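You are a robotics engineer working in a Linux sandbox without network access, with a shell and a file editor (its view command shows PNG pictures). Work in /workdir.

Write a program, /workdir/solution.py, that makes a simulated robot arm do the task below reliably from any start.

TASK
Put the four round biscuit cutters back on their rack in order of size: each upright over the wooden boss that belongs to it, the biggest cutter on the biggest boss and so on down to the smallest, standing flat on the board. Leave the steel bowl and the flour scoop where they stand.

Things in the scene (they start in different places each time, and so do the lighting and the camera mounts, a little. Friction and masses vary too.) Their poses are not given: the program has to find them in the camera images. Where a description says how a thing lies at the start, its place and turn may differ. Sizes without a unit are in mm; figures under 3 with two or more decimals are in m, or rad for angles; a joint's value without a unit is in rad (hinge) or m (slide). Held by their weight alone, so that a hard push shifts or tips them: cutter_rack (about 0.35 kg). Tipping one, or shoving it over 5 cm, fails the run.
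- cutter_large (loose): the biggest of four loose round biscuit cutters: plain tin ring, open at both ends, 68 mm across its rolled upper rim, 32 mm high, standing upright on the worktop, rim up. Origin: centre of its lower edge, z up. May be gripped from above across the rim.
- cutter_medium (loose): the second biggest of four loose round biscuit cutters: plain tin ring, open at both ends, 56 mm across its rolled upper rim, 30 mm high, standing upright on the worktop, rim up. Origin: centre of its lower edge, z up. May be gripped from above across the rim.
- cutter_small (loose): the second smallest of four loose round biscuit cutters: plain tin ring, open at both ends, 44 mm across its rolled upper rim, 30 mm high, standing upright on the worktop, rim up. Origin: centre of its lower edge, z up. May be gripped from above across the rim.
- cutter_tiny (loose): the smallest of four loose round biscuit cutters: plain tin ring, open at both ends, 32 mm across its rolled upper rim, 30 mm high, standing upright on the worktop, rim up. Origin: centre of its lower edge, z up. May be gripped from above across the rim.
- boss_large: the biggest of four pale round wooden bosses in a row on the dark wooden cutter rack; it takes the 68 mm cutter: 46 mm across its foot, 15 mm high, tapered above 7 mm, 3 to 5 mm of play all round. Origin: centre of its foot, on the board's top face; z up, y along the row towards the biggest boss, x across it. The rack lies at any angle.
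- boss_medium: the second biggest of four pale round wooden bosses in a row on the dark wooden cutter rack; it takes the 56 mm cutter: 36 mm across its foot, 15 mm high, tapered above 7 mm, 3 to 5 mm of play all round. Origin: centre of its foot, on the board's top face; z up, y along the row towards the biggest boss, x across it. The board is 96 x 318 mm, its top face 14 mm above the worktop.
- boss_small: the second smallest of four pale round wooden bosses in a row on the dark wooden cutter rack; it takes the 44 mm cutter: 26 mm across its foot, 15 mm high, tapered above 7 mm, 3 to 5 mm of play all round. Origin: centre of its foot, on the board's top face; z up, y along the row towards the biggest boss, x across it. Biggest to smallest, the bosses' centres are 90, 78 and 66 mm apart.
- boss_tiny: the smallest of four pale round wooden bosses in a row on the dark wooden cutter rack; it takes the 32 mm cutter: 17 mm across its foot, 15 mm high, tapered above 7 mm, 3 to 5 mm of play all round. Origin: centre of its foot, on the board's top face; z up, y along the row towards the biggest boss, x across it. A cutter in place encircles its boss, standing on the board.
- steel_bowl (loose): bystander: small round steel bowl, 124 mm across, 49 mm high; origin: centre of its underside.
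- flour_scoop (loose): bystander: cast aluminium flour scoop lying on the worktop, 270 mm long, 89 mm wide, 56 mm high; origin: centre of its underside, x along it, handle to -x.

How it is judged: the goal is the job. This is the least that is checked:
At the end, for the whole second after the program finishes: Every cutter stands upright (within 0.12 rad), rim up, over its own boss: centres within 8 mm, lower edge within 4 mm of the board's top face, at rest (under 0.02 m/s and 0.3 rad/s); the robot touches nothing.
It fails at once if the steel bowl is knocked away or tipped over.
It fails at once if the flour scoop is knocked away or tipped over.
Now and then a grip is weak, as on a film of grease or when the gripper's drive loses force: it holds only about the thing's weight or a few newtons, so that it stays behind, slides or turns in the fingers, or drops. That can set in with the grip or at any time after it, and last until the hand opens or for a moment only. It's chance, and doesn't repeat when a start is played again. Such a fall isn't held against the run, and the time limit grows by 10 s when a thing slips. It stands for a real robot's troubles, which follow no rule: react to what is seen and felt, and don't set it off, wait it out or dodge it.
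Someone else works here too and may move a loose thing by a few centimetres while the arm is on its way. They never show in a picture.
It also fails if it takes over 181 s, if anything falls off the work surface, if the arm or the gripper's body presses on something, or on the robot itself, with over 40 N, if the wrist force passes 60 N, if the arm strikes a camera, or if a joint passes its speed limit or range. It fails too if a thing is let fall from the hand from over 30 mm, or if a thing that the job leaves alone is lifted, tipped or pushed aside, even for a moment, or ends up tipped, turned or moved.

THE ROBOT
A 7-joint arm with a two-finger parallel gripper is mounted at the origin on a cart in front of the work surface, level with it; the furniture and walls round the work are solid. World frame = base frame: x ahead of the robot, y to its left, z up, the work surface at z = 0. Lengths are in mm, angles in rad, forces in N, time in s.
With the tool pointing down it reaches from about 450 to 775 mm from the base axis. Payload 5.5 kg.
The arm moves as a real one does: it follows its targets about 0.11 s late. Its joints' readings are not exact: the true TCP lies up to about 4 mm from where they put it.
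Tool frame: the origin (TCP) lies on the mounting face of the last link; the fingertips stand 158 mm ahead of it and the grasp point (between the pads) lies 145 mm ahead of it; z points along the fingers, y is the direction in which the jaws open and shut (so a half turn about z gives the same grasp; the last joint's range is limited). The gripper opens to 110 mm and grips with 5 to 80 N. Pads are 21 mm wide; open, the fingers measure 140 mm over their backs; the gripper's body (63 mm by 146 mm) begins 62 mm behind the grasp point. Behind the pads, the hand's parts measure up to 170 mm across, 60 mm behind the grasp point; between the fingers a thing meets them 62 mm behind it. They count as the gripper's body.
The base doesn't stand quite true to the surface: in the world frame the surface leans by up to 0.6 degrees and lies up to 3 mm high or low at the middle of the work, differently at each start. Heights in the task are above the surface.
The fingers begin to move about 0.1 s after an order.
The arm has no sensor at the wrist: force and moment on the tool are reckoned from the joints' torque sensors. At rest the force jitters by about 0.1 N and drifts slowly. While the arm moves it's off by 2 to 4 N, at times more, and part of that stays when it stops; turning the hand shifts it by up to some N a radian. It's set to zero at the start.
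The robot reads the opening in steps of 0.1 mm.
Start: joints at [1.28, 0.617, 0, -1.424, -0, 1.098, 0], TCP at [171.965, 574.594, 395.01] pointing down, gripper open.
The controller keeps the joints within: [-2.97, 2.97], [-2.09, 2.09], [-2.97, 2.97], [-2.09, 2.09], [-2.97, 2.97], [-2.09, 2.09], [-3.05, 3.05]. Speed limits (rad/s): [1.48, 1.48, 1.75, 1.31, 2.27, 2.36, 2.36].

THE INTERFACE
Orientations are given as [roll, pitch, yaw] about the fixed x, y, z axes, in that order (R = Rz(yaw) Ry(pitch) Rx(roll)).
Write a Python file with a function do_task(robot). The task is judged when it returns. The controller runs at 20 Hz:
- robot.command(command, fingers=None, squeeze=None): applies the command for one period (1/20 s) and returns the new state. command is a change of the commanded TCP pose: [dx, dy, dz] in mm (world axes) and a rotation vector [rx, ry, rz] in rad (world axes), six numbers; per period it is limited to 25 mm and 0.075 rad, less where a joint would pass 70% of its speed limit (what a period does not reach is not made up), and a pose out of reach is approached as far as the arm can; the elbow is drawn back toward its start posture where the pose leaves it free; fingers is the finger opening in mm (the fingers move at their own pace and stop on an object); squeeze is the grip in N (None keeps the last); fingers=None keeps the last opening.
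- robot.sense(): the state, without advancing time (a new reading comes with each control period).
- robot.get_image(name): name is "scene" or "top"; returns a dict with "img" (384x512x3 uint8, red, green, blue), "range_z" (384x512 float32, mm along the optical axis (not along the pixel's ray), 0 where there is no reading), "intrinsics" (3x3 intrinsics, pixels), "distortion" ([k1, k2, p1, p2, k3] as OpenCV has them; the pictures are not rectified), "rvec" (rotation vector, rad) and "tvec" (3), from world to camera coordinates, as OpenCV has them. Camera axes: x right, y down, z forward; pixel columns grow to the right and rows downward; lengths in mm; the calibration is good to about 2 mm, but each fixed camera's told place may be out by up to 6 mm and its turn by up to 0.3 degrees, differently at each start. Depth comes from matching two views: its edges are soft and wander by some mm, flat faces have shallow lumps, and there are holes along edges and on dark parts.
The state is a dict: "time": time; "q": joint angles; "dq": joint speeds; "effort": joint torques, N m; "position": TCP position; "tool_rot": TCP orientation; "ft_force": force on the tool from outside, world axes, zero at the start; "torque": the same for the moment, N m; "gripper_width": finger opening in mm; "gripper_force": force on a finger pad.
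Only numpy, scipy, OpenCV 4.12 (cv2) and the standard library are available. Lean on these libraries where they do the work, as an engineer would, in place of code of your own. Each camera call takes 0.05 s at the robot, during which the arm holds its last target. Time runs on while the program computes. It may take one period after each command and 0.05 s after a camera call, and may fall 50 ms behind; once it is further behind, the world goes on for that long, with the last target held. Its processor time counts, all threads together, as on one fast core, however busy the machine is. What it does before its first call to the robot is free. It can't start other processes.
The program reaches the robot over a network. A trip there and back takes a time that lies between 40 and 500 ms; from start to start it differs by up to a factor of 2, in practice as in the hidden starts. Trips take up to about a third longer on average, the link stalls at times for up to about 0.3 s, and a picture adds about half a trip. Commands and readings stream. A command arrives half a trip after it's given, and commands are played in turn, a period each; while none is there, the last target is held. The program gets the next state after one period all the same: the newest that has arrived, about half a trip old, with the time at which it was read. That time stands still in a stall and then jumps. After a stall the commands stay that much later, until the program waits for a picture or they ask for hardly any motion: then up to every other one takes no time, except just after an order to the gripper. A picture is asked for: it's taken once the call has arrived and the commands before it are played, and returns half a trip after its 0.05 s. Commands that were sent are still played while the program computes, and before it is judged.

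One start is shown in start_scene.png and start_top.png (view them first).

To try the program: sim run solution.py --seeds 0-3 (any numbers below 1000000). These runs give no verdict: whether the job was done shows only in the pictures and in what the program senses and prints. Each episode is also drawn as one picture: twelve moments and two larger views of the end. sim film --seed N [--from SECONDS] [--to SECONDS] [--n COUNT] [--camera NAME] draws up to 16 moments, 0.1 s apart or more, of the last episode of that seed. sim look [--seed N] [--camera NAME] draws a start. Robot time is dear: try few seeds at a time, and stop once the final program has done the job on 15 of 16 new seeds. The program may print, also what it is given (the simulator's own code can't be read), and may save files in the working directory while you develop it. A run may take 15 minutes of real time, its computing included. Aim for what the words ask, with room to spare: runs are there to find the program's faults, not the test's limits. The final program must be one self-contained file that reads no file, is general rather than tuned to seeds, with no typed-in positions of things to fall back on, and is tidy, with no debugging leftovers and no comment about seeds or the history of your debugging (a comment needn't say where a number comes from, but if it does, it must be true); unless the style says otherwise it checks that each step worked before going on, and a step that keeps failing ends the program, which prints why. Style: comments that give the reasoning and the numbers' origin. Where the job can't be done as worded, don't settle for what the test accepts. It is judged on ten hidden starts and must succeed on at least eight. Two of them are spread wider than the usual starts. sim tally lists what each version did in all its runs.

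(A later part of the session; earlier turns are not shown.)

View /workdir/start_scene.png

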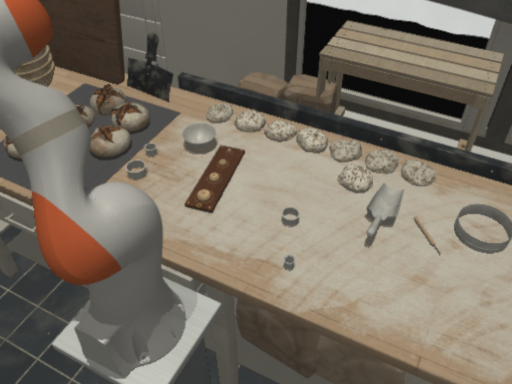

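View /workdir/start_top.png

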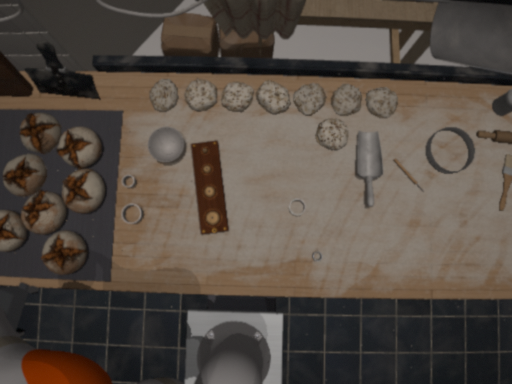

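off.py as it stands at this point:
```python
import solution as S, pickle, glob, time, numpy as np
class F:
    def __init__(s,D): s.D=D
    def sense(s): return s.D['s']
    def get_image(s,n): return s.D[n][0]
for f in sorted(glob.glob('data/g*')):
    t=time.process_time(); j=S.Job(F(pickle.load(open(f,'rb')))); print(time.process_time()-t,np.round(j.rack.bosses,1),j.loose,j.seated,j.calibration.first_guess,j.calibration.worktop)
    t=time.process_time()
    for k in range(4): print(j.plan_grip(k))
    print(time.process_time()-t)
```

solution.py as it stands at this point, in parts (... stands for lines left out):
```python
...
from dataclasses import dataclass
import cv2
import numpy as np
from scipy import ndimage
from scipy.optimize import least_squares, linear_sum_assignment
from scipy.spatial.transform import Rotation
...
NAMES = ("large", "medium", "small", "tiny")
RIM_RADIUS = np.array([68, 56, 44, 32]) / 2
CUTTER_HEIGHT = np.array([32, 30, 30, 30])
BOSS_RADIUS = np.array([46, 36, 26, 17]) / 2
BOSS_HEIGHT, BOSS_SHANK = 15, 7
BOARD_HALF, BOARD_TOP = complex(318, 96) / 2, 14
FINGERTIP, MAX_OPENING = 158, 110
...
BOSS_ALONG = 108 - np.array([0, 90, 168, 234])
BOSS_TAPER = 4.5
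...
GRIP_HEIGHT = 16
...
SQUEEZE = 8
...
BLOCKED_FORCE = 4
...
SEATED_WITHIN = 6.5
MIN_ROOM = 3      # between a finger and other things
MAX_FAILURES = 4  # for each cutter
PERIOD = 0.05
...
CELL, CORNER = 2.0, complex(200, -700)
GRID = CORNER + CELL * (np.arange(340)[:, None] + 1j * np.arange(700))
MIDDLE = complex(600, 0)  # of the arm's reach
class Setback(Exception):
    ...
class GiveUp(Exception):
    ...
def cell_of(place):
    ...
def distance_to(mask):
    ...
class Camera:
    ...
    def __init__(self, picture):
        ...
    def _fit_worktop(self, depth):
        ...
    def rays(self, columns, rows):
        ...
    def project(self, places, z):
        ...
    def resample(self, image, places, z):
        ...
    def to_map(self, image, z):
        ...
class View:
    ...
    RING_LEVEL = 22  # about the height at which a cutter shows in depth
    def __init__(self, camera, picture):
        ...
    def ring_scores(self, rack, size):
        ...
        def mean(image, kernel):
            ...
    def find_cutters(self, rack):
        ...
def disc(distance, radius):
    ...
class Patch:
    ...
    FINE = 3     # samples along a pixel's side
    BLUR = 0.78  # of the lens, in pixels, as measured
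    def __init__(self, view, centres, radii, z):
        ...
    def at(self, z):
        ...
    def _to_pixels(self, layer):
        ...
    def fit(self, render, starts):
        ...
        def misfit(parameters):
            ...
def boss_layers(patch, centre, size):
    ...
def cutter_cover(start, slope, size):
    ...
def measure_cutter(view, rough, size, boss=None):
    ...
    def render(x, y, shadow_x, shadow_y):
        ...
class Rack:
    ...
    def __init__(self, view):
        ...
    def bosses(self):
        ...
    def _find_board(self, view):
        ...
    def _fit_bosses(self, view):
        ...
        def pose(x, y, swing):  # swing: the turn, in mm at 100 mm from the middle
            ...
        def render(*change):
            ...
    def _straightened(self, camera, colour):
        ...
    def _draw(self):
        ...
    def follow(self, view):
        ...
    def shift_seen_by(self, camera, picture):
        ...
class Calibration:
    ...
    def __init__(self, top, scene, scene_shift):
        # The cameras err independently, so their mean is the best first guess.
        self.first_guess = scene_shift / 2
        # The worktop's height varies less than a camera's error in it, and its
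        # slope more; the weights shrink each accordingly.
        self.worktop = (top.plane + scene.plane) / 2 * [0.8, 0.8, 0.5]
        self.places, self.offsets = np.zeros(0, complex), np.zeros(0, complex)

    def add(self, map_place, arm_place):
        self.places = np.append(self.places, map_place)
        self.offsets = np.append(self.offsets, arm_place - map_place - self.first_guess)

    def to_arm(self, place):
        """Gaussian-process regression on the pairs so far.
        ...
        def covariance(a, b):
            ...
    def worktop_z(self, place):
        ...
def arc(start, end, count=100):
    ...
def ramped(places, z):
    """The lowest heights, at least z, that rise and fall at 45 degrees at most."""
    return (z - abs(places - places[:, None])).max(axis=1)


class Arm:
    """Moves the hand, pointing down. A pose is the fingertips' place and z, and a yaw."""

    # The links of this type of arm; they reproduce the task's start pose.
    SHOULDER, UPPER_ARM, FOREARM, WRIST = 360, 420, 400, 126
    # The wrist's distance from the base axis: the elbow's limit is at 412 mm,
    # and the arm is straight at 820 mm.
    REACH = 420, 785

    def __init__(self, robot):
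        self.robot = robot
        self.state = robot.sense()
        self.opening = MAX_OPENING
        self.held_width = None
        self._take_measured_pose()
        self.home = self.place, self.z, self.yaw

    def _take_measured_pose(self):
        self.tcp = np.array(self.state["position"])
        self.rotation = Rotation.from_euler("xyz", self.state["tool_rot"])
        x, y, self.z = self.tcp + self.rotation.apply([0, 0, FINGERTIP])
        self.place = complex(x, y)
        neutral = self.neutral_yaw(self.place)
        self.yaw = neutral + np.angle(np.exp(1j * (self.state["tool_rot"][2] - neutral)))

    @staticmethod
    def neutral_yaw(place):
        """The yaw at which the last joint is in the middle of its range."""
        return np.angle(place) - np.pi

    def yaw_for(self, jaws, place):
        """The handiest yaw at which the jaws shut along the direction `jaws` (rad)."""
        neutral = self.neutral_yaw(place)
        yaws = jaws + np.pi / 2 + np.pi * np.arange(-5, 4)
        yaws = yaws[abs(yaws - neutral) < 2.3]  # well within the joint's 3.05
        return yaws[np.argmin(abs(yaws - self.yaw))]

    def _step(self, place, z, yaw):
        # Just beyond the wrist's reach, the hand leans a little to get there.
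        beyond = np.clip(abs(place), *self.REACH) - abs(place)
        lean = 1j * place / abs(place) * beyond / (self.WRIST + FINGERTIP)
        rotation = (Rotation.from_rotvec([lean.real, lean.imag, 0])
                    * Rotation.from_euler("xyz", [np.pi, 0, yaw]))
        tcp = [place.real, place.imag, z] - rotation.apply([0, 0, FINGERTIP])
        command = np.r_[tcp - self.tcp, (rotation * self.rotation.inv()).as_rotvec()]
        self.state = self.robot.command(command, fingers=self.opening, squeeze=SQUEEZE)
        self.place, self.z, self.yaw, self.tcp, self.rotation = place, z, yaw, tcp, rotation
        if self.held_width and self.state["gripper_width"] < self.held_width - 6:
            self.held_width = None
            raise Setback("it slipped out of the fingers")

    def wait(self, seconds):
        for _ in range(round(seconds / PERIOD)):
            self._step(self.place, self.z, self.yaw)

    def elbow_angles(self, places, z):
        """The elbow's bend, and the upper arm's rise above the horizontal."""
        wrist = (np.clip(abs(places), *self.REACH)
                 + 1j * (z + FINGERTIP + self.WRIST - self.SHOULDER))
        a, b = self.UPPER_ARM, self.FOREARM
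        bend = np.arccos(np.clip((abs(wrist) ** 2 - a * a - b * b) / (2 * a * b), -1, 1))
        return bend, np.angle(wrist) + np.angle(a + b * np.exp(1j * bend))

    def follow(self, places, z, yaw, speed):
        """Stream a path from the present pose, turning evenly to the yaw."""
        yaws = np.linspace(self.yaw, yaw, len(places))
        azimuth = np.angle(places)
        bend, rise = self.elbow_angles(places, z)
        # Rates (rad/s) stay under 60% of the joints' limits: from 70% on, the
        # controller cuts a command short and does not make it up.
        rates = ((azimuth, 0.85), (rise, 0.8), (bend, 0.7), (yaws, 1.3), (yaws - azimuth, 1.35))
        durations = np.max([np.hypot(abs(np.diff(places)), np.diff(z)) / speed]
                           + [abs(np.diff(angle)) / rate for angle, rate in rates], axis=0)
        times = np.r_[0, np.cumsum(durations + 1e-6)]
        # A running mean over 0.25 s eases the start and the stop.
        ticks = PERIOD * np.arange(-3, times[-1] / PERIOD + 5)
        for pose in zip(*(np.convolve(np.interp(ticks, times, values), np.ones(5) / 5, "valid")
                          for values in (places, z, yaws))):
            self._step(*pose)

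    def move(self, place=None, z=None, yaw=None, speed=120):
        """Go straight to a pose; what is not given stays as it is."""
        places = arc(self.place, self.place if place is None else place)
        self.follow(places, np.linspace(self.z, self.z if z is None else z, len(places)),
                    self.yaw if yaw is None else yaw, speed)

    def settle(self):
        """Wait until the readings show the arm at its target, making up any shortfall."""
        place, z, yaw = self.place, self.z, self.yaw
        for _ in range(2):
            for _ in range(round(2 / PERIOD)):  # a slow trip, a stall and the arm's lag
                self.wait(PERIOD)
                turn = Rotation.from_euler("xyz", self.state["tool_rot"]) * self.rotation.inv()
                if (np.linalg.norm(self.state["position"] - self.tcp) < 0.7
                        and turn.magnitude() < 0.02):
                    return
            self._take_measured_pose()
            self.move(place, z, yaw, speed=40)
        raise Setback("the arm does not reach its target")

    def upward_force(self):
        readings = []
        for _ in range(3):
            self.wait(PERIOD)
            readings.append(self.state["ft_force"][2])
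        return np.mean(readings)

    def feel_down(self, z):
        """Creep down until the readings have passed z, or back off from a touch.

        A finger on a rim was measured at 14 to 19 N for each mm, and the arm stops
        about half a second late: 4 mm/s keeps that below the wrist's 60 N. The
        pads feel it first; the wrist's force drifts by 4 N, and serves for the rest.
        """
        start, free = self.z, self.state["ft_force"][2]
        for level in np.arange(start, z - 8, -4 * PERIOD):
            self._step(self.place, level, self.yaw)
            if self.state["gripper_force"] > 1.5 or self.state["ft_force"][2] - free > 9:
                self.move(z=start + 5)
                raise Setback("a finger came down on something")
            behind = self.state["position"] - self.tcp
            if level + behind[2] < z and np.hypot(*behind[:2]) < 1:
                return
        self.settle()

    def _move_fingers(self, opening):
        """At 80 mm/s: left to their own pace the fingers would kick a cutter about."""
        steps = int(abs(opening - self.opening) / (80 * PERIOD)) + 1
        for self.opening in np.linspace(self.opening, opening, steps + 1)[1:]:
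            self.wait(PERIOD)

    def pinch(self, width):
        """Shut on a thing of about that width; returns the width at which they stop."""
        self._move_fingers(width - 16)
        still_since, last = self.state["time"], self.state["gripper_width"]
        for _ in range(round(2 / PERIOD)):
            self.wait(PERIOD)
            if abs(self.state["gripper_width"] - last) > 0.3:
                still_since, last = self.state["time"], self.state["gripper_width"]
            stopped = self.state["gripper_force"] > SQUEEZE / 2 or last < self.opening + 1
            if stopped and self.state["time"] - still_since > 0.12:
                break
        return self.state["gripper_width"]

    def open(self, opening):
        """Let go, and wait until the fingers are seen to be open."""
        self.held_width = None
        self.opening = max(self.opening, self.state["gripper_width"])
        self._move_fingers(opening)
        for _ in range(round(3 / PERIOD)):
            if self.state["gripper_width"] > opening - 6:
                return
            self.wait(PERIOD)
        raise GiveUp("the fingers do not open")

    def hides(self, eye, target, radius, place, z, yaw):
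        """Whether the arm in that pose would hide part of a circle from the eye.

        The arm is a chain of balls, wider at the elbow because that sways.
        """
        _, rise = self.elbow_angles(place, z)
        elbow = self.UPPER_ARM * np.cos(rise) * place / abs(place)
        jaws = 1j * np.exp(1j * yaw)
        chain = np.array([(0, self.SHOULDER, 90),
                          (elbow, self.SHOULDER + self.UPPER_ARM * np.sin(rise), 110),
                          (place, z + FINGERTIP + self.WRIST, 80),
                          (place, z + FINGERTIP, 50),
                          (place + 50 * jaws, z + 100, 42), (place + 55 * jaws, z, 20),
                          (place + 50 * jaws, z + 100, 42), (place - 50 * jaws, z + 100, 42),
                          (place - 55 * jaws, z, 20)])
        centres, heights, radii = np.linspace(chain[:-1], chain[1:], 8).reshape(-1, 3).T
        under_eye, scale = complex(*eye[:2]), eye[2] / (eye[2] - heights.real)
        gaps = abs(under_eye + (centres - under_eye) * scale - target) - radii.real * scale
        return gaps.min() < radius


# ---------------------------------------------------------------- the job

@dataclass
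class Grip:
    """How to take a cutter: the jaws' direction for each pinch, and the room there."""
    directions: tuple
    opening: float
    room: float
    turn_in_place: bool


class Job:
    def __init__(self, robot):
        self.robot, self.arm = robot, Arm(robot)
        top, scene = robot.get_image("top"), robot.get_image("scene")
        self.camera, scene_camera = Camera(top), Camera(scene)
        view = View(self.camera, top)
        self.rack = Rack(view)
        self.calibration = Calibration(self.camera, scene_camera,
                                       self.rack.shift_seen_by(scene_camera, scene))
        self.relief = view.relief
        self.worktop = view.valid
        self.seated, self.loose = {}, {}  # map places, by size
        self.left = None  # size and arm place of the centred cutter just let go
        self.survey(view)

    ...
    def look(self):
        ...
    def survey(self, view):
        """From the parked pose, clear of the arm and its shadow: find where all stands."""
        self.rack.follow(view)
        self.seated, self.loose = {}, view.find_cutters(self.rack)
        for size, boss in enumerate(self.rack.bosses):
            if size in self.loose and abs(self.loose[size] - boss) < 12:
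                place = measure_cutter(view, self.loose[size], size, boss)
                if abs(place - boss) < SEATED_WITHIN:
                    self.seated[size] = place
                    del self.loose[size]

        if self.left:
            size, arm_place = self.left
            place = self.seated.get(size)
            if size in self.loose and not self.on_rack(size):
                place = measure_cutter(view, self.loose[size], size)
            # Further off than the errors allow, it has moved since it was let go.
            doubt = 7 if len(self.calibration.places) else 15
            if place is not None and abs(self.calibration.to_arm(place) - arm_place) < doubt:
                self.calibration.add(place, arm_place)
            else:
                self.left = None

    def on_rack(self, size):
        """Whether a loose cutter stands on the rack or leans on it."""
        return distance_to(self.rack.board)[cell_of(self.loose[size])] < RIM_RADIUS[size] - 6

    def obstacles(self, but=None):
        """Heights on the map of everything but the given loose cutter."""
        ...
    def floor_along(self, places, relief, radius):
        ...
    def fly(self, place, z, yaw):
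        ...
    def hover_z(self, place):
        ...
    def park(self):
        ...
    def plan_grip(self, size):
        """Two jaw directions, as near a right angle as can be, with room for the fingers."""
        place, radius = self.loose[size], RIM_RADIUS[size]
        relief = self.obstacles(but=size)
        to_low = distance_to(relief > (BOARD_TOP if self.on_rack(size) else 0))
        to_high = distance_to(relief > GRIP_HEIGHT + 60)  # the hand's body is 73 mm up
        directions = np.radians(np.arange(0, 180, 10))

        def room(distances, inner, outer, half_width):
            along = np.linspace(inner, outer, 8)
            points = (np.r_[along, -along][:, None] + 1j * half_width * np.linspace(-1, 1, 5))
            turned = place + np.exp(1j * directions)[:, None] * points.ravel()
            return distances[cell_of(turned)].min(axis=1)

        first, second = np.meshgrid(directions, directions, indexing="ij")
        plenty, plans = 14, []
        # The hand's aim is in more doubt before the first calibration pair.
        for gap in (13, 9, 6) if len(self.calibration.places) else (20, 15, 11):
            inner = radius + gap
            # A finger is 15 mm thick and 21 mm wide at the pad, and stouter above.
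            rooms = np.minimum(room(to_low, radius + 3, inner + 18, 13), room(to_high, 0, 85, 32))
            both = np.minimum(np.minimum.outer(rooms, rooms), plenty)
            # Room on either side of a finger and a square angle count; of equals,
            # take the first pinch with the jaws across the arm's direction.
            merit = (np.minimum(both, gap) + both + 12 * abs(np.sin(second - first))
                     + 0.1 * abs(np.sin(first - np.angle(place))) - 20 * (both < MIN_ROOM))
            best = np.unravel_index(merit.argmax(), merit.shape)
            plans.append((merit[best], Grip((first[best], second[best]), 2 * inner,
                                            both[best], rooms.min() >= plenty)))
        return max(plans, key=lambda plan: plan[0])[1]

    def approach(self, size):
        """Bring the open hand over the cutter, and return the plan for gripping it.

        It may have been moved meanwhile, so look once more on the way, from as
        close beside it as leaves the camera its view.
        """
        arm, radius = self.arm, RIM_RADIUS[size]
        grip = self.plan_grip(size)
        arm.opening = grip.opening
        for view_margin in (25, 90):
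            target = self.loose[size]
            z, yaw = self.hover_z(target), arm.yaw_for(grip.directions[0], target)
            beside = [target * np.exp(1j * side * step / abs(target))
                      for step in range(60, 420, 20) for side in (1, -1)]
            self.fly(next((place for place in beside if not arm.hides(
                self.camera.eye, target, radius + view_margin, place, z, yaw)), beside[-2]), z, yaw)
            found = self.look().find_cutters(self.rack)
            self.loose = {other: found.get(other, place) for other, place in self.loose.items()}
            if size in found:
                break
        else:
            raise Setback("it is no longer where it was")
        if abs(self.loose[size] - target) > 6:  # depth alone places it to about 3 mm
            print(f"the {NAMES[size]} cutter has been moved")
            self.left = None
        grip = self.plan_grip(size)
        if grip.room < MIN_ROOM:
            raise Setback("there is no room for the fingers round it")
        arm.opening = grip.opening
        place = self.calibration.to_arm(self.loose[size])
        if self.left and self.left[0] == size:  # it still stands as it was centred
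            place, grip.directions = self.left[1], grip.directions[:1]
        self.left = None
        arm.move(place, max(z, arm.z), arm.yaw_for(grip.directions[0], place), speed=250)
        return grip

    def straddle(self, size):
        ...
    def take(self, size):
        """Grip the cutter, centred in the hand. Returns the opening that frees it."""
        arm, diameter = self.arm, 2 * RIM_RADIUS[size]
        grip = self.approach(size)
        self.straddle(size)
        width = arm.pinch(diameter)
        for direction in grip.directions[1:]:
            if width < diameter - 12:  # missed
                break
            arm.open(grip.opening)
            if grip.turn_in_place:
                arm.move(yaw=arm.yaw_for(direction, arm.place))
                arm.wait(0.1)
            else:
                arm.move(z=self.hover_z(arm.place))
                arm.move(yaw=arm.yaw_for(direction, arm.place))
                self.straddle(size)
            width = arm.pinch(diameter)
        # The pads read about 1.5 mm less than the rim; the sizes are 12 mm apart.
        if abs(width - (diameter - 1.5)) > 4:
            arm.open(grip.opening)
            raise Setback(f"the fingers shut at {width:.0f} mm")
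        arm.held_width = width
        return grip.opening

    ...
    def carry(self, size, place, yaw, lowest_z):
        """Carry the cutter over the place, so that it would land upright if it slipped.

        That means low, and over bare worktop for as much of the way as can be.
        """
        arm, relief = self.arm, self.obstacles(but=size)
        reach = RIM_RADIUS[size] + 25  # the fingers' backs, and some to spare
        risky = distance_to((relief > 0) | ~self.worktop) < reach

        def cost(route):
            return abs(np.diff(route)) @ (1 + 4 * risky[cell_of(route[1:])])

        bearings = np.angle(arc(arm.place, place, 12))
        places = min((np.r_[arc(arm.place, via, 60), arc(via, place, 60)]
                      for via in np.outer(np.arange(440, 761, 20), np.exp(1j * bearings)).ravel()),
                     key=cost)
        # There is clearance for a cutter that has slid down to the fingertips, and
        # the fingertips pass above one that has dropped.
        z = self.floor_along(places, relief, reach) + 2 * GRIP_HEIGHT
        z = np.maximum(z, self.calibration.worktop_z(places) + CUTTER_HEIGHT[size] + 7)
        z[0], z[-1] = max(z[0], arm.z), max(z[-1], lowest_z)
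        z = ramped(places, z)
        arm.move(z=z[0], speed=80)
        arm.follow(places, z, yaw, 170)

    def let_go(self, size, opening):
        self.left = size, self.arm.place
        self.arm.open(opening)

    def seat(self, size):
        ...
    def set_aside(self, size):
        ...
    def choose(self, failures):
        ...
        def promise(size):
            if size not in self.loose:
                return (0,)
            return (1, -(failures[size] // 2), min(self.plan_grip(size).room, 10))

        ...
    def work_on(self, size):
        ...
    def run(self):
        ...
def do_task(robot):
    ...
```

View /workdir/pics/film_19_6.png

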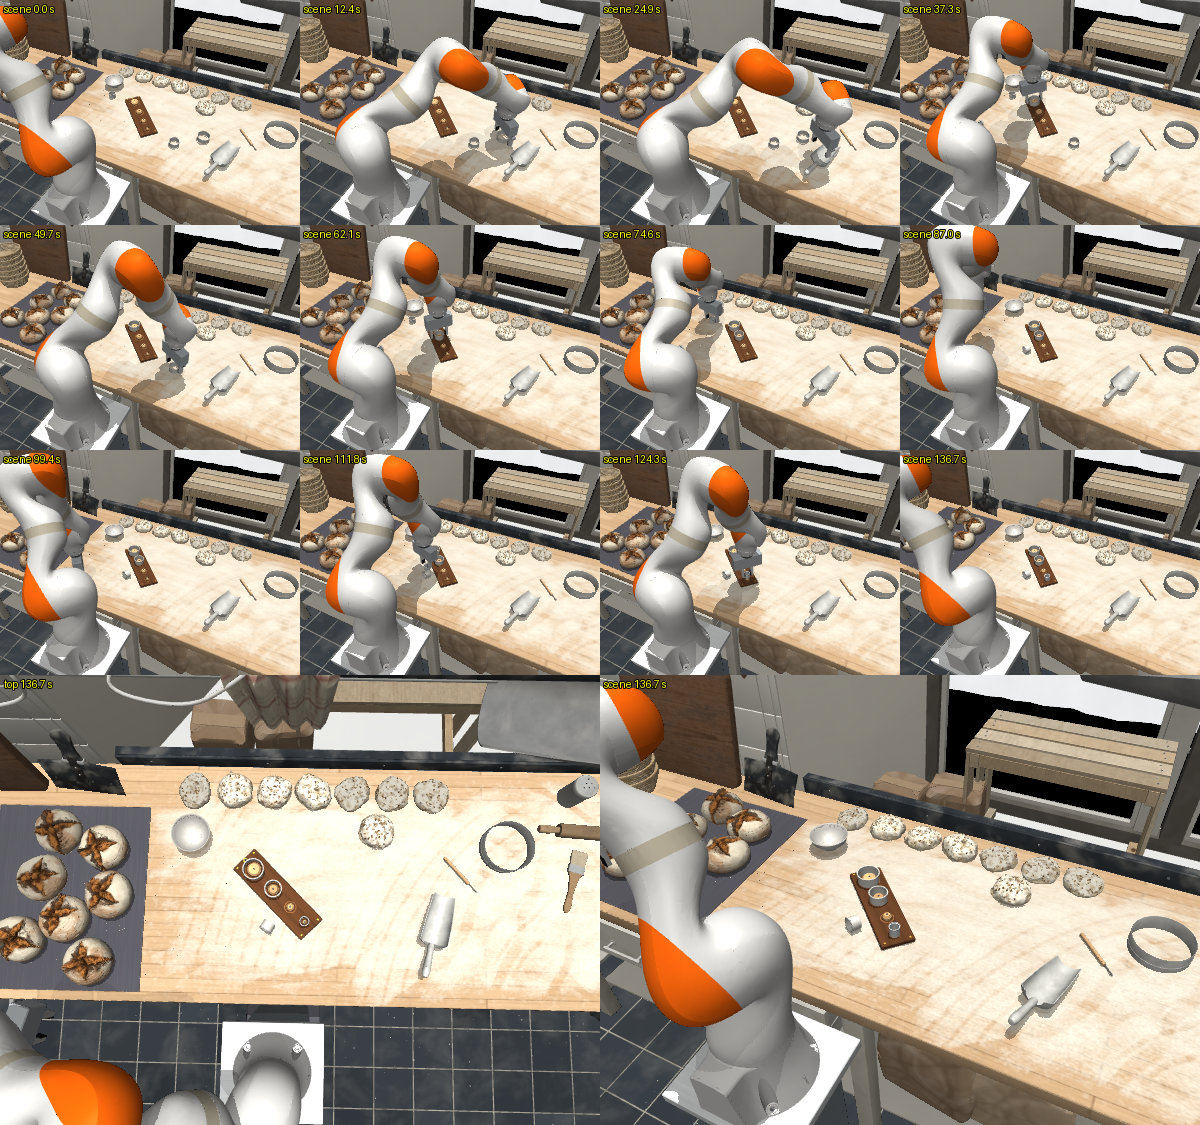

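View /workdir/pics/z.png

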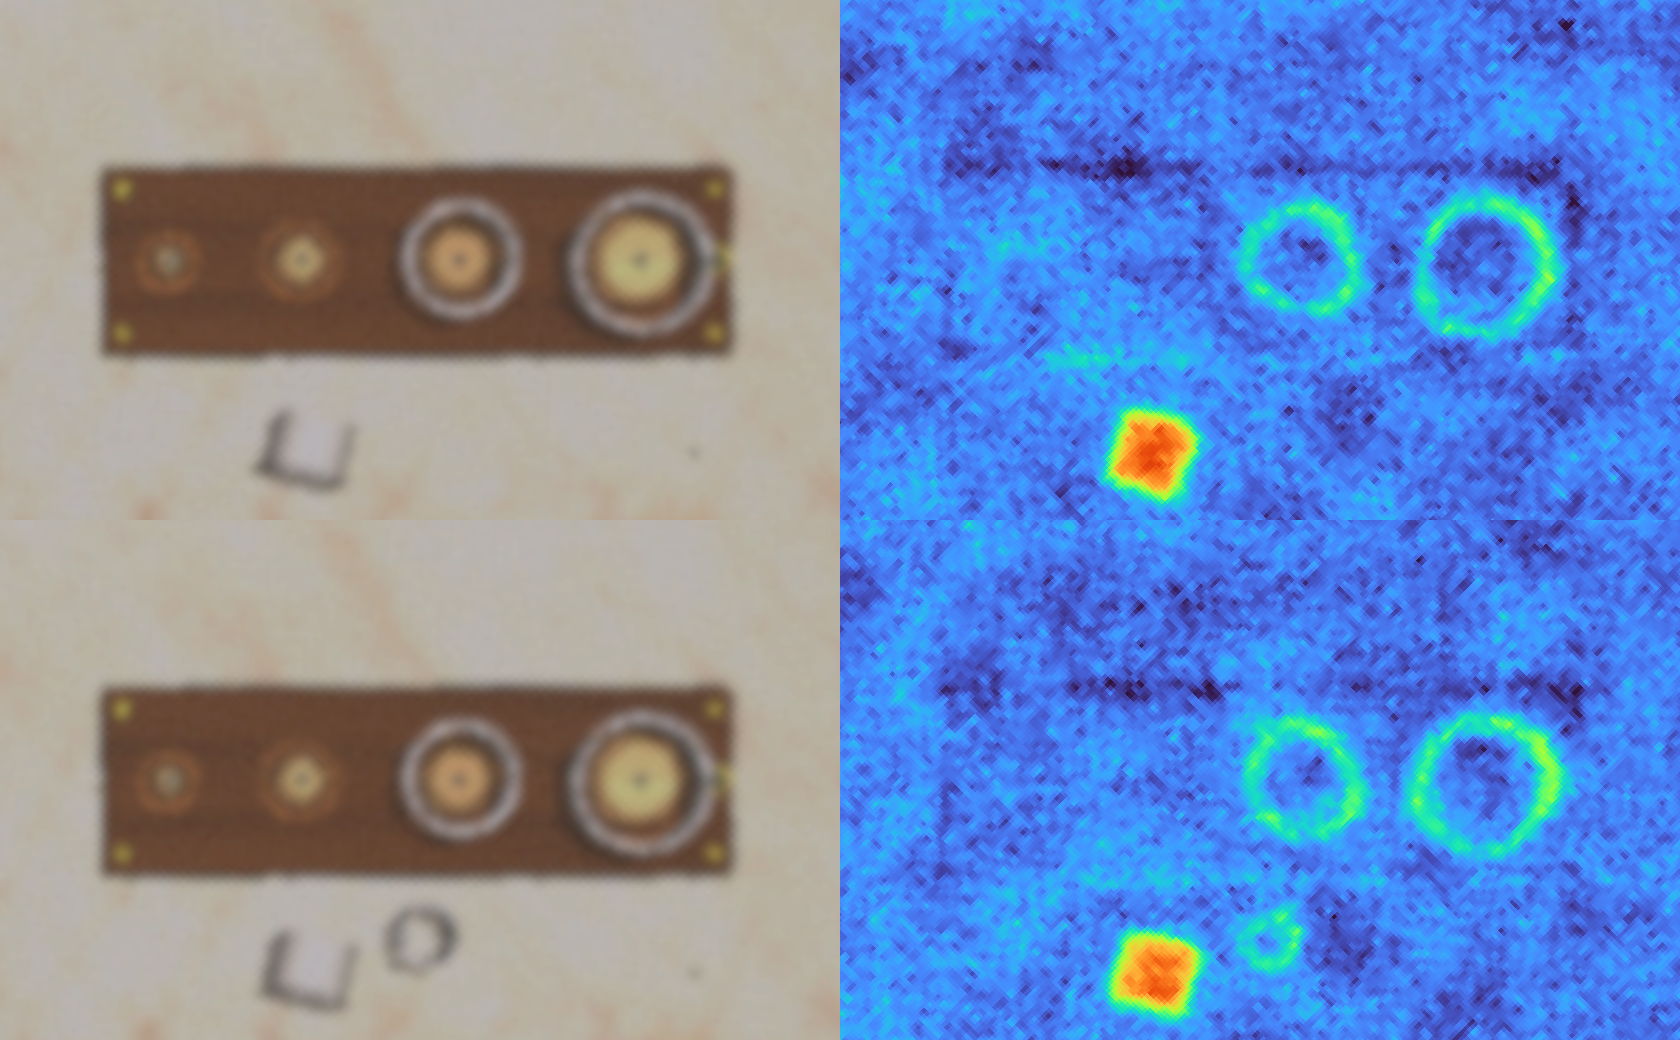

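```bash
cd /workdir; python3 - <<'E'
s=open('solution.py').read()
def rep(a,b):
    global s
    assert s.count(a)==1,(s.count(a),a); s=s.replace(a,b)
def between(a,b,new):
    global s
    i=s.index(a); j=s.index(b,i); s=s[:i]+new+s[j:]
between("        # There is clearance for a cutter that has slid","        z[0], z[-1]",'''        # The cutter clears what is under it even if it has slid down to the
        # fingertips; they clear what is beside it, and a cutter that has dropped.
        z = np.max([self.floor_along(places, relief, RIM_RADIUS[size] + 10) + 2 * GRIP_HEIGHT,
                    self.floor_along(places, relief, reach) + 12,
                    self.calibration.worktop_z(places) + CUTTER_HEIGHT[size] + 7], axis=0)
''')
rep("        self.left = None  # size and arm place of the centred cutter just let go\n","""        # Size and arm place of the cutter just let go, and the same once it has
        # been seen still to stand there.
        self.released = self.centred = None
""")
between("        if self.left:\n            size, arm_place","    def on_rack",'''        released, self.released, self.centred = self.released, None, None
        if released:
            size, arm_place = released
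            place = self.seated.get(size)
            if size in self.loose and not self.on_rack(size):
                place = measure_cutter(view, self.loose[size], size)
            # Further off than the errors allow, it has moved since it was let go.
            doubt = 7 if self.calibration.has_pair else 16
            if place is not None and abs(self.calibration.to_arm(place) - arm_place) < doubt:
                self.calibration.add(place, arm_place)
                self.centred = released

''')
rep('''has been moved")
            self.left = None''','''has been moved")
            self.centred = None''')
between("        if self.left and self.left[0]","        return grip\n\n    def straddle",'''        if self.centred and self.centred[0] == size:  # one pinch will do
            place, grip.directions = self.centred[1], grip.directions[:1]
        self.fly(place, z, arm.yaw_for(grip.directions[0], place))
''')
rep("self.left = size, self.arm.place","self.released = size, self.arm.place")
rep("    def add(self, map_place","    @property\n    def has_pair(self):\n        return len(self.places) > 0\n\n    def add(self, map_place")
s=s.replace("len(self.calibration.places)","self.calibration.has_pair")
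rep('self.held_width - 6:','self.held_width - 10:')
rep('''        if self.held_width and self.state''','''        # The fingers are ordered 16 mm past the rim, and go there if it is gone.
        if self.held_width and self.state''')
between("        first, second = np.meshgrid(directions","    def approach(",'''        first, second = np.meshgrid(directions, directions, indexing="ij")
        squareness = abs(np.sin(second - first))
        plenty, plans = 14, []
        # The hand's aim is in more doubt before the first calibration pair.
        for gap in (13, 9, 6) if self.calibration.has_pair else (20, 15, 11):
            inner = radius + gap
            # A finger is 15 mm thick and 21 mm wide at the pad, and stouter above.
            rooms = np.minimum(room(to_low, radius + 3, inner + 18, 13), room(to_high, 0, 85, 32))
            both = np.minimum(np.minimum.outer(rooms, rooms), plenty)
            # Room on either side of a finger and a square angle count; of equals,
            # take the first pinch with the jaws across the arm's direction.
            merit = (np.minimum(both, gap) + both + 14 * squareness ** 2
                     + 0.1 * abs(np.sin(first - np.angle(place))) - 30 * (both < MIN_ROOM))
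            best = np.unravel_index(merit.argmax(), merit.shape)
            # A second pinch much the same way would add nothing.
            pinches = (first[best], second[best]) if squareness[best] > 0.4 else (first[best],)
            plans.append((merit[best], Grip(pinches, 2 * inner, both[best], squareness[best],
                                            turn_in_place=rooms.min() >= plenty)))
        return max(plans, key=lambda plan: plan[0])[1]

''')
rep('''    """How to take a cutter: the jaws' direction for each pinch, and the room there."""
    directions: tuple
    opening: float
    room: float
    turn_in_place: bool
''','''    """How to take a cutter."""
    directions: tuple    # of the jaws, for each pinch
    opening: float       # of the fingers as they come down
    room: float          # between them and other things
    squareness: float    # sine of the angle between the pinches
    turn_in_place: bool  # whether the fingers can circle the cutter
''')
rep('''            return (1, -(failures[size] // 2), min(self.plan_grip(size).room, 10))
''','''            grip = self.plan_grip(size)
            return (1, -(failures[size] // 2), min(grip.room, 10) + 5 * (grip.squareness > 0.95))
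''')
open('solution.py','w').write(s)
E
grep -n "left" solution.py; awk 'length>100' solution.py; OMP_NUM_THREADS=1 python3 off.py | cut -c1-200 | head -8; sed -n '/^class Arm/,$p' solution.py
```

```text
10:  that calibrates one against the other. The first cutter is left on the
232:        left, top = np.maximum(pixels.min(axis=0) - 1, 0).astype(int)
235:        colour = 128 * (view.colour[top:bottom, left:right] / 128) ** 2.2
239:        rays = camera.rays(left - 0.5 + (np.arange(columns * self.FINE) + 0.5) / self.FINE,
582:        """At 80 mm/s: left to their own pace the fingers would kick a cutter about."""
0.7175650389999999 [568.6-197.5j 559.8-108.j  552.1 -30.4j 545.6 +35.3j] {0: np.complex128(546+300j), 1: np.complex128(498-372j), 2: np.complex128(586-322j), 3: np.complex128(388+254j)} {} (-4.8775445
Grip(directions=(np.float64(2.0943951023931953), np.float64(0.5235987755982988)), opening=np.float64(108.0), room=np.float32(14.0), squareness=np.float64(1.0), turn_in_place=np.True_)
Grip(directions=(np.float64(0.8726646259971648), np.float64(2.443460952792061)), opening=np.float64(96.0), room=np.float32(14.0), squareness=np.float64(1.0), turn_in_place=np.False_)
Grip(directions=(np.float64(1.0471975511965976), np.float64(2.6179938779914944)), opening=np.float64(84.0), room=np.float32(14.0), squareness=np.float64(1.0), turn_in_place=np.False_)
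Grip(directions=(np.float64(2.0943951023931953), np.float64(0.5235987755982988)), opening=np.float64(72.0), room=np.float32(14.0), squareness=np.float64(1.0), turn_in_place=np.True_)
0.051187436999999836
0.685365872 [619.1 -37.j  647.9 +48.3j 672.9+122.2j 694. +184.7j] {0: np.complex128(388+208j), 1: np.complex128(544+280j), 2: np.complex128(592-280j), 3: np.complex128(474-306j)} {} (3.469113434396647
Grip(directions=(np.float64(2.0943951023931953), np.float64(0.5235987755982988)), opening=np.float64(108.0), room=np.float32(14.0), squareness=np.float64(1.0), turn_in_place=np.True_)
class Arm:
    """Moves the hand, pointing down. A pose is the fingertips' place and z, and a yaw."""

    # The links of this type of arm; they reproduce the task's start pose.
    SHOULDER, UPPER_ARM, FOREARM, WRIST = 360, 420, 400, 126
    # The wrist's distance from the base axis: the elbow's limit is at 412 mm,
    # and the arm is straight at 820 mm.
    REACH = 420, 785

    def __init__(self, robot):
        self.robot = robot
        self.state = robot.sense()
        self.opening = MAX_OPENING
        self.held_width = None
        self._take_measured_pose()
        self.home = self.place, self.z, self.yaw

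    def _take_measured_pose(self):
        self.tcp = np.array(self.state["position"])
        self.rotation = Rotation.from_euler("xyz", self.state["tool_rot"])
        x, y, self.z = self.tcp + self.rotation.apply([0, 0, FINGERTIP])
        self.place = complex(x, y)
        neutral = self.neutral_yaw(self.place)
        self.yaw = neutral + np.angle(np.exp(1j * (self.state["tool_rot"][2] - neutral)))

    @staticmethod
    def neutral_yaw(place):
        """The yaw at which the last joint is in the middle of its range."""
        return np.angle(place) - np.pi

    def yaw_for(self, jaws, place):
        """The handiest yaw at which the jaws shut along the direction `jaws` (rad)."""
        neutral = self.neutral_yaw(place)
        yaws = jaws + np.pi / 2 + np.pi * np.arange(-5, 4)
        yaws = yaws[abs(yaws - neutral) < 2.3]  # well within the joint's 3.05
        return yaws[np.argmin(abs(yaws - self.yaw))]

    def _step(self, place, z, yaw):
        # Just beyond the wrist's reach, the hand leans a little to get there.
        beyond = np.clip(abs(place), *self.REACH) - abs(place)
        lean = 1j * place / abs(place) * beyond / (self.WRIST + FINGERTIP)
        rotation = (Rotation.from_rotvec([lean.real, lean.imag, 0])
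                    * Rotation.from_euler("xyz", [np.pi, 0, yaw]))
        tcp = [place.real, place.imag, z] - rotation.apply([0, 0, FINGERTIP])
        command = np.r_[tcp - self.tcp, (rotation * self.rotation.inv()).as_rotvec()]
        self.state = self.robot.command(command, fingers=self.opening, squeeze=SQUEEZE)
        self.place, self.z, self.yaw, self.tcp, self.rotation = place, z, yaw, tcp, rotation
        # The fingers are ordered 16 mm past the rim, and go there if it is gone.
        if self.held_width and self.state["gripper_width"] < self.held_width - 10:
            self.held_width = None
            raise Setback("it slipped out of the fingers")

    def wait(self, seconds):
        for _ in range(round(seconds / PERIOD)):
            self._step(self.place, self.z, self.yaw)

    def elbow_angles(self, places, z):
        """The elbow's bend, and the upper arm's rise above the horizontal."""
        wrist = (np.clip(abs(places), *self.REACH)
                 + 1j * (z + FINGERTIP + self.WRIST - self.SHOULDER))
        a, b = self.UPPER_ARM, self.FOREARM
        bend = np.arccos(np.clip((abs(wrist) ** 2 - a * a - b * b) / (2 * a * b), -1, 1))
        return bend, np.angle(wrist) + np.angle(a + b * np.exp(1j * bend))

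    def follow(self, places, z, yaw, speed):
        """Stream a path from the present pose, turning evenly to the yaw."""
        yaws = np.linspace(self.yaw, yaw, len(places))
        azimuth = np.angle(places)
        bend, rise = self.elbow_angles(places, z)
        # Rates (rad/s) stay under 60% of the joints' limits: from 70% on, the
        # controller cuts a command short and does not make it up.
        rates = ((azimuth, 0.85), (rise, 0.8), (bend, 0.7), (yaws, 1.3), (yaws - azimuth, 1.35))
        durations = np.max([np.hypot(abs(np.diff(places)), np.diff(z)) / speed]
                           + [abs(np.diff(angle)) / rate for angle, rate in rates], axis=0)
        times = np.r_[0, np.cumsum(durations + 1e-6)]
        # A running mean over 0.25 s eases the start and the stop.
        ticks = PERIOD * np.arange(-3, times[-1] / PERIOD + 5)
        for pose in zip(*(np.convolve(np.interp(ticks, times, values), np.ones(5) / 5, "valid")
                          for values in (places, z, yaws))):
            self._step(*pose)

    def move(self, place=None, z=None, yaw=None, speed=120):
        """Go straight to a pose; what is not given stays as it is."""
        places = arc(self.place, self.place if place is None else place)
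        self.follow(places, np.linspace(self.z, self.z if z is None else z, len(places)),
                    self.yaw if yaw is None else yaw, speed)

    def settle(self):
        """Wait until the readings show the arm at its target, making up any shortfall."""
        place, z, yaw = self.place, self.z, self.yaw
        for _ in range(2):
            for _ in range(round(2 / PERIOD)):  # a slow trip, a stall and the arm's lag
                self.wait(PERIOD)
                turn = Rotation.from_euler("xyz", self.state["tool_rot"]) * self.rotation.inv()
                if (np.linalg.norm(self.state["position"] - self.tcp) < 0.7
                        and turn.magnitude() < 0.02):
                    return
            self._take_measured_pose()
            self.move(place, z, yaw, speed=40)
        raise Setback("the arm does not reach its target")

    def upward_force(self):
        readings = []
        for _ in range(3):
            self.wait(PERIOD)
            readings.append(self.state["ft_force"][2])
        return np.mean(readings)

    def feel_down(self, z):
        """Creep down until the readings have passed z, or back off from a touch.

        A finger on a rim was measured at 14 to 19 N for each mm, and the arm stops
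        about half a second late: 4 mm/s keeps that below the wrist's 60 N. The
        pads feel it first; the wrist's force drifts by 4 N, and serves for the rest.
        """
        start, free = self.z, self.state["ft_force"][2]
        for level in np.arange(start, z - 8, -4 * PERIOD):
            self._step(self.place, level, self.yaw)
            if self.state["gripper_force"] > 1.5 or self.state["ft_force"][2] - free > 9:
                self.move(z=start + 5)
                raise Setback("a finger came down on something")
            behind = self.state["position"] - self.tcp
            if level + behind[2] < z and np.hypot(*behind[:2]) < 1:
                return
        self.settle()

    def _move_fingers(self, opening):
        """At 80 mm/s: left to their own pace the fingers would kick a cutter about."""
        steps = int(abs(opening - self.opening) / (80 * PERIOD)) + 1
        for self.opening in np.linspace(self.opening, opening, steps + 1)[1:]:
            self.wait(PERIOD)

    def pinch(self, width):
        """Shut on a thing of about that width; returns the width at which they stop."""
        self._move_fingers(width - 16)
        still_since, last = self.state["time"], self.state["gripper_width"]
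        for _ in range(round(2 / PERIOD)):
            self.wait(PERIOD)
            if abs(self.state["gripper_width"] - last) > 0.3:
                still_since, last = self.state["time"], self.state["gripper_width"]
            stopped = self.state["gripper_force"] > SQUEEZE / 2 or last < self.opening + 1
            if stopped and self.state["time"] - still_since > 0.12:
                break
        return self.state["gripper_width"]

    def open(self, opening):
        """Let go, and wait until the fingers are seen to be open."""
        self.held_width = None
        self.opening = max(self.opening, self.state["gripper_width"])
        self._move_fingers(opening)
        for _ in range(round(3 / PERIOD)):
            if self.state["gripper_width"] > opening - 6:
                return
            self.wait(PERIOD)
        raise GiveUp("the fingers do not open")

    def hides(self, eye, target, radius, place, z, yaw):
        """Whether the arm in that pose would hide part of a circle from the eye.

        The arm is a chain of balls, wider at the elbow because that sways.
        """
        _, rise = self.elbow_angles(place, z)
        elbow = self.UPPER_ARM * np.cos(rise) * place / abs(place)
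        jaws = 1j * np.exp(1j * yaw)
        chain = np.array([(0, self.SHOULDER, 90),
                          (elbow, self.SHOULDER + self.UPPER_ARM * np.sin(rise), 110),
                          (place, z + FINGERTIP + self.WRIST, 80),
                          (place, z + FINGERTIP, 50),
                          (place + 50 * jaws, z + 100, 42), (place + 55 * jaws, z, 20),
                          (place + 50 * jaws, z + 100, 42), (place - 50 * jaws, z + 100, 42),
                          (place - 55 * jaws, z, 20)])
        centres, heights, radii = np.linspace(chain[:-1], chain[1:], 8).reshape(-1, 3).T
        under_eye, scale = complex(*eye[:2]), eye[2] / (eye[2] - heights.real)
        gaps = abs(under_eye + (centres - under_eye) * scale - target) - radii.real * scale
        return gaps.min() < radius


# ---------------------------------------------------------------- the job

@dataclass
class Grip:
    """How to take a cutter."""
    directions: tuple    # of the jaws, for each pinch
    opening: float       # of the fingers as they come down
    room: float          # between them and other things
    squareness: float    # sine of the angle between the pinches
    turn_in_place: bool  # whether the fingers can circle the cutter


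class Job:
    def __init__(self, robot):
        self.robot, self.arm = robot, Arm(robot)
        top, scene = robot.get_image("top"), robot.get_image("scene")
        self.camera, scene_camera = Camera(top), Camera(scene)
        view = View(self.camera, top)
        self.rack = Rack(view)
        self.calibration = Calibration(self.camera, scene_camera,
                                       self.rack.shift_seen_by(scene_camera, scene))
        self.relief = view.relief
        self.worktop = view.valid
        self.seated, self.loose = {}, {}  # map places, by size
        # Size and arm place of the cutter just let go, and the same once it has
        # been seen still to stand there.
        self.released = self.centred = None
        self.survey(view)

    # ---- looking

    def look(self):
        self.arm.wait(0.15)  # the arm follows that much late
        view = View(self.camera, self.robot.get_image("top"))
        # The fingers are low enough to pass for things on the worktop.
        fresh = view.valid & (abs(GRID - self.arm.place) > 110)
        self.relief = np.where(fresh, view.relief, self.relief)
        return view

    def survey(self, view):
        """From the parked pose, clear of the arm and its shadow: find where all stands."""
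        self.rack.follow(view)
        self.seated, self.loose = {}, view.find_cutters(self.rack)
        for size, boss in enumerate(self.rack.bosses):
            if size in self.loose and abs(self.loose[size] - boss) < 12:
                place = measure_cutter(view, self.loose[size], size, boss)
                if abs(place - boss) < SEATED_WITHIN:
                    self.seated[size] = place
                    del self.loose[size]

        released, self.released, self.centred = self.released, None, None
        if released:
            size, arm_place = released
            place = self.seated.get(size)
            if size in self.loose and not self.on_rack(size):
                place = measure_cutter(view, self.loose[size], size)
            # Further off than the errors allow, it has moved since it was let go.
            doubt = 7 if self.calibration.has_pair else 16
            if place is not None and abs(self.calibration.to_arm(place) - arm_place) < doubt:
                self.calibration.add(place, arm_place)
                self.centred = released

    def on_rack(self, size):
        """Whether a loose cutter stands on the rack or leans on it."""
        return distance_to(self.rack.board)[cell_of(self.loose[size])] < RIM_RADIUS[size] - 6

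    def obstacles(self, but=None):
        """Heights on the map of everything but the given loose cutter."""
        # Depth rounds off thin edges, so what is known is drawn at its true height.
        relief = np.where(self.relief > 0, self.relief + 8, 0)
        relief[distance_to(self.rack.board) < 6] = 0
        if but is not None:
            relief[abs(GRID - self.loose[but]) < RIM_RADIUS[but] + 12] = 0
        relief = np.maximum(relief, self.rack.relief)
        for size, place in {**self.loose, **self.seated}.items():
            if size != but:
                base = BOARD_TOP if self.rack.board[cell_of(place)] else 0
                relief[abs(GRID - place) < RIM_RADIUS[size]] = base + CUTTER_HEIGHT[size]
        return relief

    # ---- moving about

    def floor_along(self, places, relief, radius):
        """The z of the highest thing within the radius of each of the arm's places."""
        raised = relief > 0
        near = abs(GRID[raised][::3] - (places - self.calibration.first_guess)[:, None]) < radius
        return (near * relief[raised][::3]).max(axis=1) + self.calibration.worktop_z(places)

    def fly(self, place, z, yaw):
        """Move the empty hand there, its fingertips 25 mm over all that is on the way."""
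        arm = self.arm
        places = arc(arm.place, place)
        ramps = ramped(places, self.floor_along(places, self.obstacles(), 90) + 25)
        if ramps[0] > arm.z:
            arm.move(z=ramps[0])
        arm.follow(places, np.maximum(np.linspace(arm.z, z, len(places)), ramps), yaw, 420)

    def hover_z(self, place):
        """High enough for the fingertips to pass over a cutter, even one on the rack."""
        return self.calibration.worktop_z(place) + 70

    def park(self):
        self.arm.move(z=max(self.arm.z, self.hover_z(self.arm.place)))
        self.fly(*self.arm.home)

    # ---- taking a cutter

    def plan_grip(self, size):
        """Two jaw directions, as near a right angle as can be, with room for the fingers."""
        place, radius = self.loose[size], RIM_RADIUS[size]
        relief = self.obstacles(but=size)
        to_low = distance_to(relief > (BOARD_TOP if self.on_rack(size) else 0))
        to_high = distance_to(relief > GRIP_HEIGHT + 60)  # the hand's body is 73 mm up
        directions = np.radians(np.arange(0, 180, 10))

        def room(distances, inner, outer, half_width):
            along = np.linspace(inner, outer, 8)
            points = (np.r_[along, -along][:, None] + 1j * half_width * np.linspace(-1, 1, 5))
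            turned = place + np.exp(1j * directions)[:, None] * points.ravel()
            return distances[cell_of(turned)].min(axis=1)

        first, second = np.meshgrid(directions, directions, indexing="ij")
        squareness = abs(np.sin(second - first))
        plenty, plans = 14, []
        # The hand's aim is in more doubt before the first calibration pair.
        for gap in (13, 9, 6) if self.calibration.has_pair else (20, 15, 11):
            inner = radius + gap
            # A finger is 15 mm thick and 21 mm wide at the pad, and stouter above.
            rooms = np.minimum(room(to_low, radius + 3, inner + 18, 13), room(to_high, 0, 85, 32))
            both = np.minimum(np.minimum.outer(rooms, rooms), plenty)
            # Room on either side of a finger and a square angle count; of equals,
            # take the first pinch with the jaws across the arm's direction.
            merit = (np.minimum(both, gap) + both + 14 * squareness ** 2
                     + 0.1 * abs(np.sin(first - np.angle(place))) - 30 * (both < MIN_ROOM))
            best = np.unravel_index(merit.argmax(), merit.shape)
            # A second pinch much the same way would add nothing.
            pinches = (first[best], second[best]) if squareness[best] > 0.4 else (first[best],)
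            plans.append((merit[best], Grip(pinches, 2 * inner, both[best], squareness[best],
                                            turn_in_place=rooms.min() >= plenty)))
        return max(plans, key=lambda plan: plan[0])[1]

    def approach(self, size):
        """Bring the open hand over the cutter, and return the plan for gripping it.

        It may have been moved meanwhile, so look once more on the way, from as
        close beside it as leaves the camera its view.
        """
        arm, radius = self.arm, RIM_RADIUS[size]
        grip = self.plan_grip(size)
        arm.opening = grip.opening
        for view_margin in (25, 90):
            target = self.loose[size]
            z, yaw = self.hover_z(target), arm.yaw_for(grip.directions[0], target)
            beside = [target * np.exp(1j * side * step / abs(target))
                      for step in range(60, 420, 20) for side in (1, -1)]
            self.fly(next((place for place in beside if not arm.hides(
                self.camera.eye, target, radius + view_margin, place, z, yaw)), beside[-2]), z, yaw)
            found = self.look().find_cutters(self.rack)
            self.loose = {other: found.get(other, place) for other, place in self.loose.items()}
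            if size in found:
                break
        else:
            raise Setback("it is no longer where it was")
        if abs(self.loose[size] - target) > 6:  # depth alone places it to about 3 mm
            print(f"the {NAMES[size]} cutter has been moved")
            self.centred = None
        grip = self.plan_grip(size)
        if grip.room < MIN_ROOM:
            raise Setback("there is no room for the fingers round it")
        arm.opening = grip.opening
        place = self.calibration.to_arm(self.loose[size])
        if self.centred and self.centred[0] == size:  # one pinch will do
            place, grip.directions = self.centred[1], grip.directions[:1]
        self.fly(place, z, arm.yaw_for(grip.directions[0], place))
        return grip

    def straddle(self, size):
        """Lower the open fingers to either side of the cutter, feeling past its rim."""
        arm = self.arm
        worktop = self.calibration.worktop_z(arm.place)
        rim, height = CUTTER_HEIGHT[size], GRIP_HEIGHT
        highest = rim
        if self.on_rack(size):  # it may lean, with one side up on a boss or the board
            highest, height = rim + BOARD_TOP + BOSS_HEIGHT, BOARD_TOP + 11
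            rim += 7  # so that the creep ends above that height
        arm.move(z=worktop + highest + 5, speed=100)
        arm.feel_down(worktop + rim - 3)
        arm.move(z=worktop + height, speed=80)
        arm.wait(0.1)

    def take(self, size):
        """Grip the cutter, centred in the hand. Returns the opening that frees it."""
        arm, diameter = self.arm, 2 * RIM_RADIUS[size]
        grip = self.approach(size)
        self.straddle(size)
        width = arm.pinch(diameter)
        for direction in grip.directions[1:]:
            if width < diameter - 12:  # missed
                break
            arm.open(grip.opening)
            if grip.turn_in_place:
                arm.move(yaw=arm.yaw_for(direction, arm.place))
                arm.wait(0.1)
            else:
                arm.move(z=self.hover_z(arm.place))
                arm.move(yaw=arm.yaw_for(direction, arm.place))
                self.straddle(size)
            width = arm.pinch(diameter)
        # The pads read about 1.5 mm less than the rim; the sizes are 12 mm apart.
        if abs(width - (diameter - 1.5)) > 4:
            arm.open(grip.opening)
            raise Setback(f"the fingers shut at {width:.0f} mm")
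        arm.held_width = width
        return grip.opening

    # ---- putting it down

    def carry(self, size, place, yaw, lowest_z):
        """Carry the cutter over the place, so that it would land upright if it slipped.

        That means low, and over bare worktop for as much of the way as can be.
        """
        arm, relief = self.arm, self.obstacles(but=size)
        reach = RIM_RADIUS[size] + 25  # the fingers' backs, and some to spare
        risky = distance_to((relief > 0) | ~self.worktop) < reach

        def cost(route):
            return abs(np.diff(route)) @ (1 + 4 * risky[cell_of(route[1:])])

        bearings = np.angle(arc(arm.place, place, 12))
        places = min((np.r_[arc(arm.place, via, 60), arc(via, place, 60)]
                      for via in np.outer(np.arange(440, 761, 20), np.exp(1j * bearings)).ravel()),
                     key=cost)
        # The cutter clears what is under it even if it has slid down to the
        # fingertips; they clear what is beside it, and a cutter that has dropped.
        z = np.max([self.floor_along(places, relief, RIM_RADIUS[size] + 10) + 2 * GRIP_HEIGHT,
                    self.floor_along(places, relief, reach) + 12,
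                    self.calibration.worktop_z(places) + CUTTER_HEIGHT[size] + 7], axis=0)
        z[0], z[-1] = max(z[0], arm.z), max(z[-1], lowest_z)
        z = ramped(places, z)
        arm.move(z=z[0], speed=80)
        arm.follow(places, z, yaw, 170)

    def let_go(self, size, opening):
        self.released = size, self.arm.place
        self.arm.open(opening)

    def seat(self, size):
        """Lower the cutter in the hand over its boss."""
        arm = self.arm
        place = self.calibration.to_arm(self.rack.bosses[size])
        seat_z = self.calibration.worktop_z(place) + BOARD_TOP + GRIP_HEIGHT
        # With the jaws across the row, the fingers stay clear of the neighbours.
        yaw = arm.yaw_for(np.angle(self.rack.axis) + np.pi / 2, place)
        self.carry(size, place, yaw, seat_z + BOSS_HEIGHT + 10)
        arm.move(z=seat_z + BOSS_HEIGHT + 5, speed=60)
        arm.settle()
        free = arm.upward_force()
        arm.move(z=seat_z + BOSS_SHANK, speed=25)  # down the taper
        arm.settle()
        if arm.upward_force() - free > BLOCKED_FORCE:
            self.set_aside(size)
            raise Setback("it did not go over its boss")
        arm.move(z=seat_z - 2, speed=20)
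        arm.wait(0.15)
        self.let_go(size, 2 * RIM_RADIUS[size] + 16)

    def set_aside(self, size):
        """Stand the cutter in the hand on the nearest free part of the worktop."""
        arm = self.arm
        room = distance_to((self.obstacles(but=size) > 0) | ~self.worktop)
        free = GRID[(room > RIM_RADIUS[size] + 50) & (abs(GRID) > 470) & (abs(GRID) < 750)]
        if not len(free):
            raise GiveUp("there is no free place on the worktop")
        spot = free[abs(free - arm.place).argmin()]
        place = self.calibration.to_arm(spot)
        self.carry(size, place, arm.yaw, arm.z)
        # It may sit up to 6 mm higher in the fingers than when taken from the worktop.
        down_z = self.calibration.worktop_z(place) + GRIP_HEIGHT - 4
        arm.move(z=down_z + 22, speed=60)
        arm.settle()
        arm.move(z=down_z, speed=25)
        arm.wait(0.15)
        self.loose[size] = spot
        self.let_go(size, 2 * RIM_RADIUS[size] + 24)

    # ---- the whole

    def choose(self, failures):
        """The next cutter: the biggest, which has most play while the calibration is rough.

        One that is hemmed in, or that keeps failing, waits for the others.
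        """
        def promise(size):
            if size not in self.loose:
                return (0,)
            grip = self.plan_grip(size)
            return (1, -(failures[size] // 2), min(grip.room, 10) + 5 * (grip.squareness > 0.95))

        return max((size for size in range(4) if size not in self.seated), key=promise)

    def work_on(self, size):
        """One trip from the parked pose; True if it meant to seat the cutter."""
        if size not in self.loose:
            raise Setback("it is not to be seen standing upright")
        askew = self.on_rack(size)
        opening = self.take(size)
        if askew:  # it may be tilted in the hand; the worktop will right it
            self.set_aside(size)
        elif not self.calibration.has_pair:
            self.let_go(size, opening)
        else:
            self.seat(size)
            return True
        return False

    def run(self):
        trips, failures = [0] * 4, [0] * 4
        while len(self.seated) < 4:
            size = self.choose(failures)
            trips[size] += 1
            problem = None
            try:
                if self.work_on(size):
                    problem = "it is not seated"
            except Setback as setback:
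                problem = str(setback)
                if self.arm.held_width:
                    raise GiveUp(f"{NAMES[size]} cutter in the hand: {problem}") from None
            self.park()
            self.survey(self.look())
            if problem and size not in self.seated:
                print(f"{NAMES[size]} cutter: {problem}")
                failures[size] += 1
            if size not in self.seated and (failures[size] >= MAX_FAILURES
                                            or trips[size] >= 2 * MAX_FAILURES):
                raise GiveUp(f"the {NAMES[size]} cutter keeps failing")
        print("all four cutters are seated, off their bosses' centres by",
              ", ".join(f"{abs(self.seated[size] - boss):.1f}"
                        for size, boss in enumerate(self.rack.bosses)), "mm")


def do_task(robot):
    try:
        Job(robot).run()
    except GiveUp as reason:
        print("Stopped:", reason)
```

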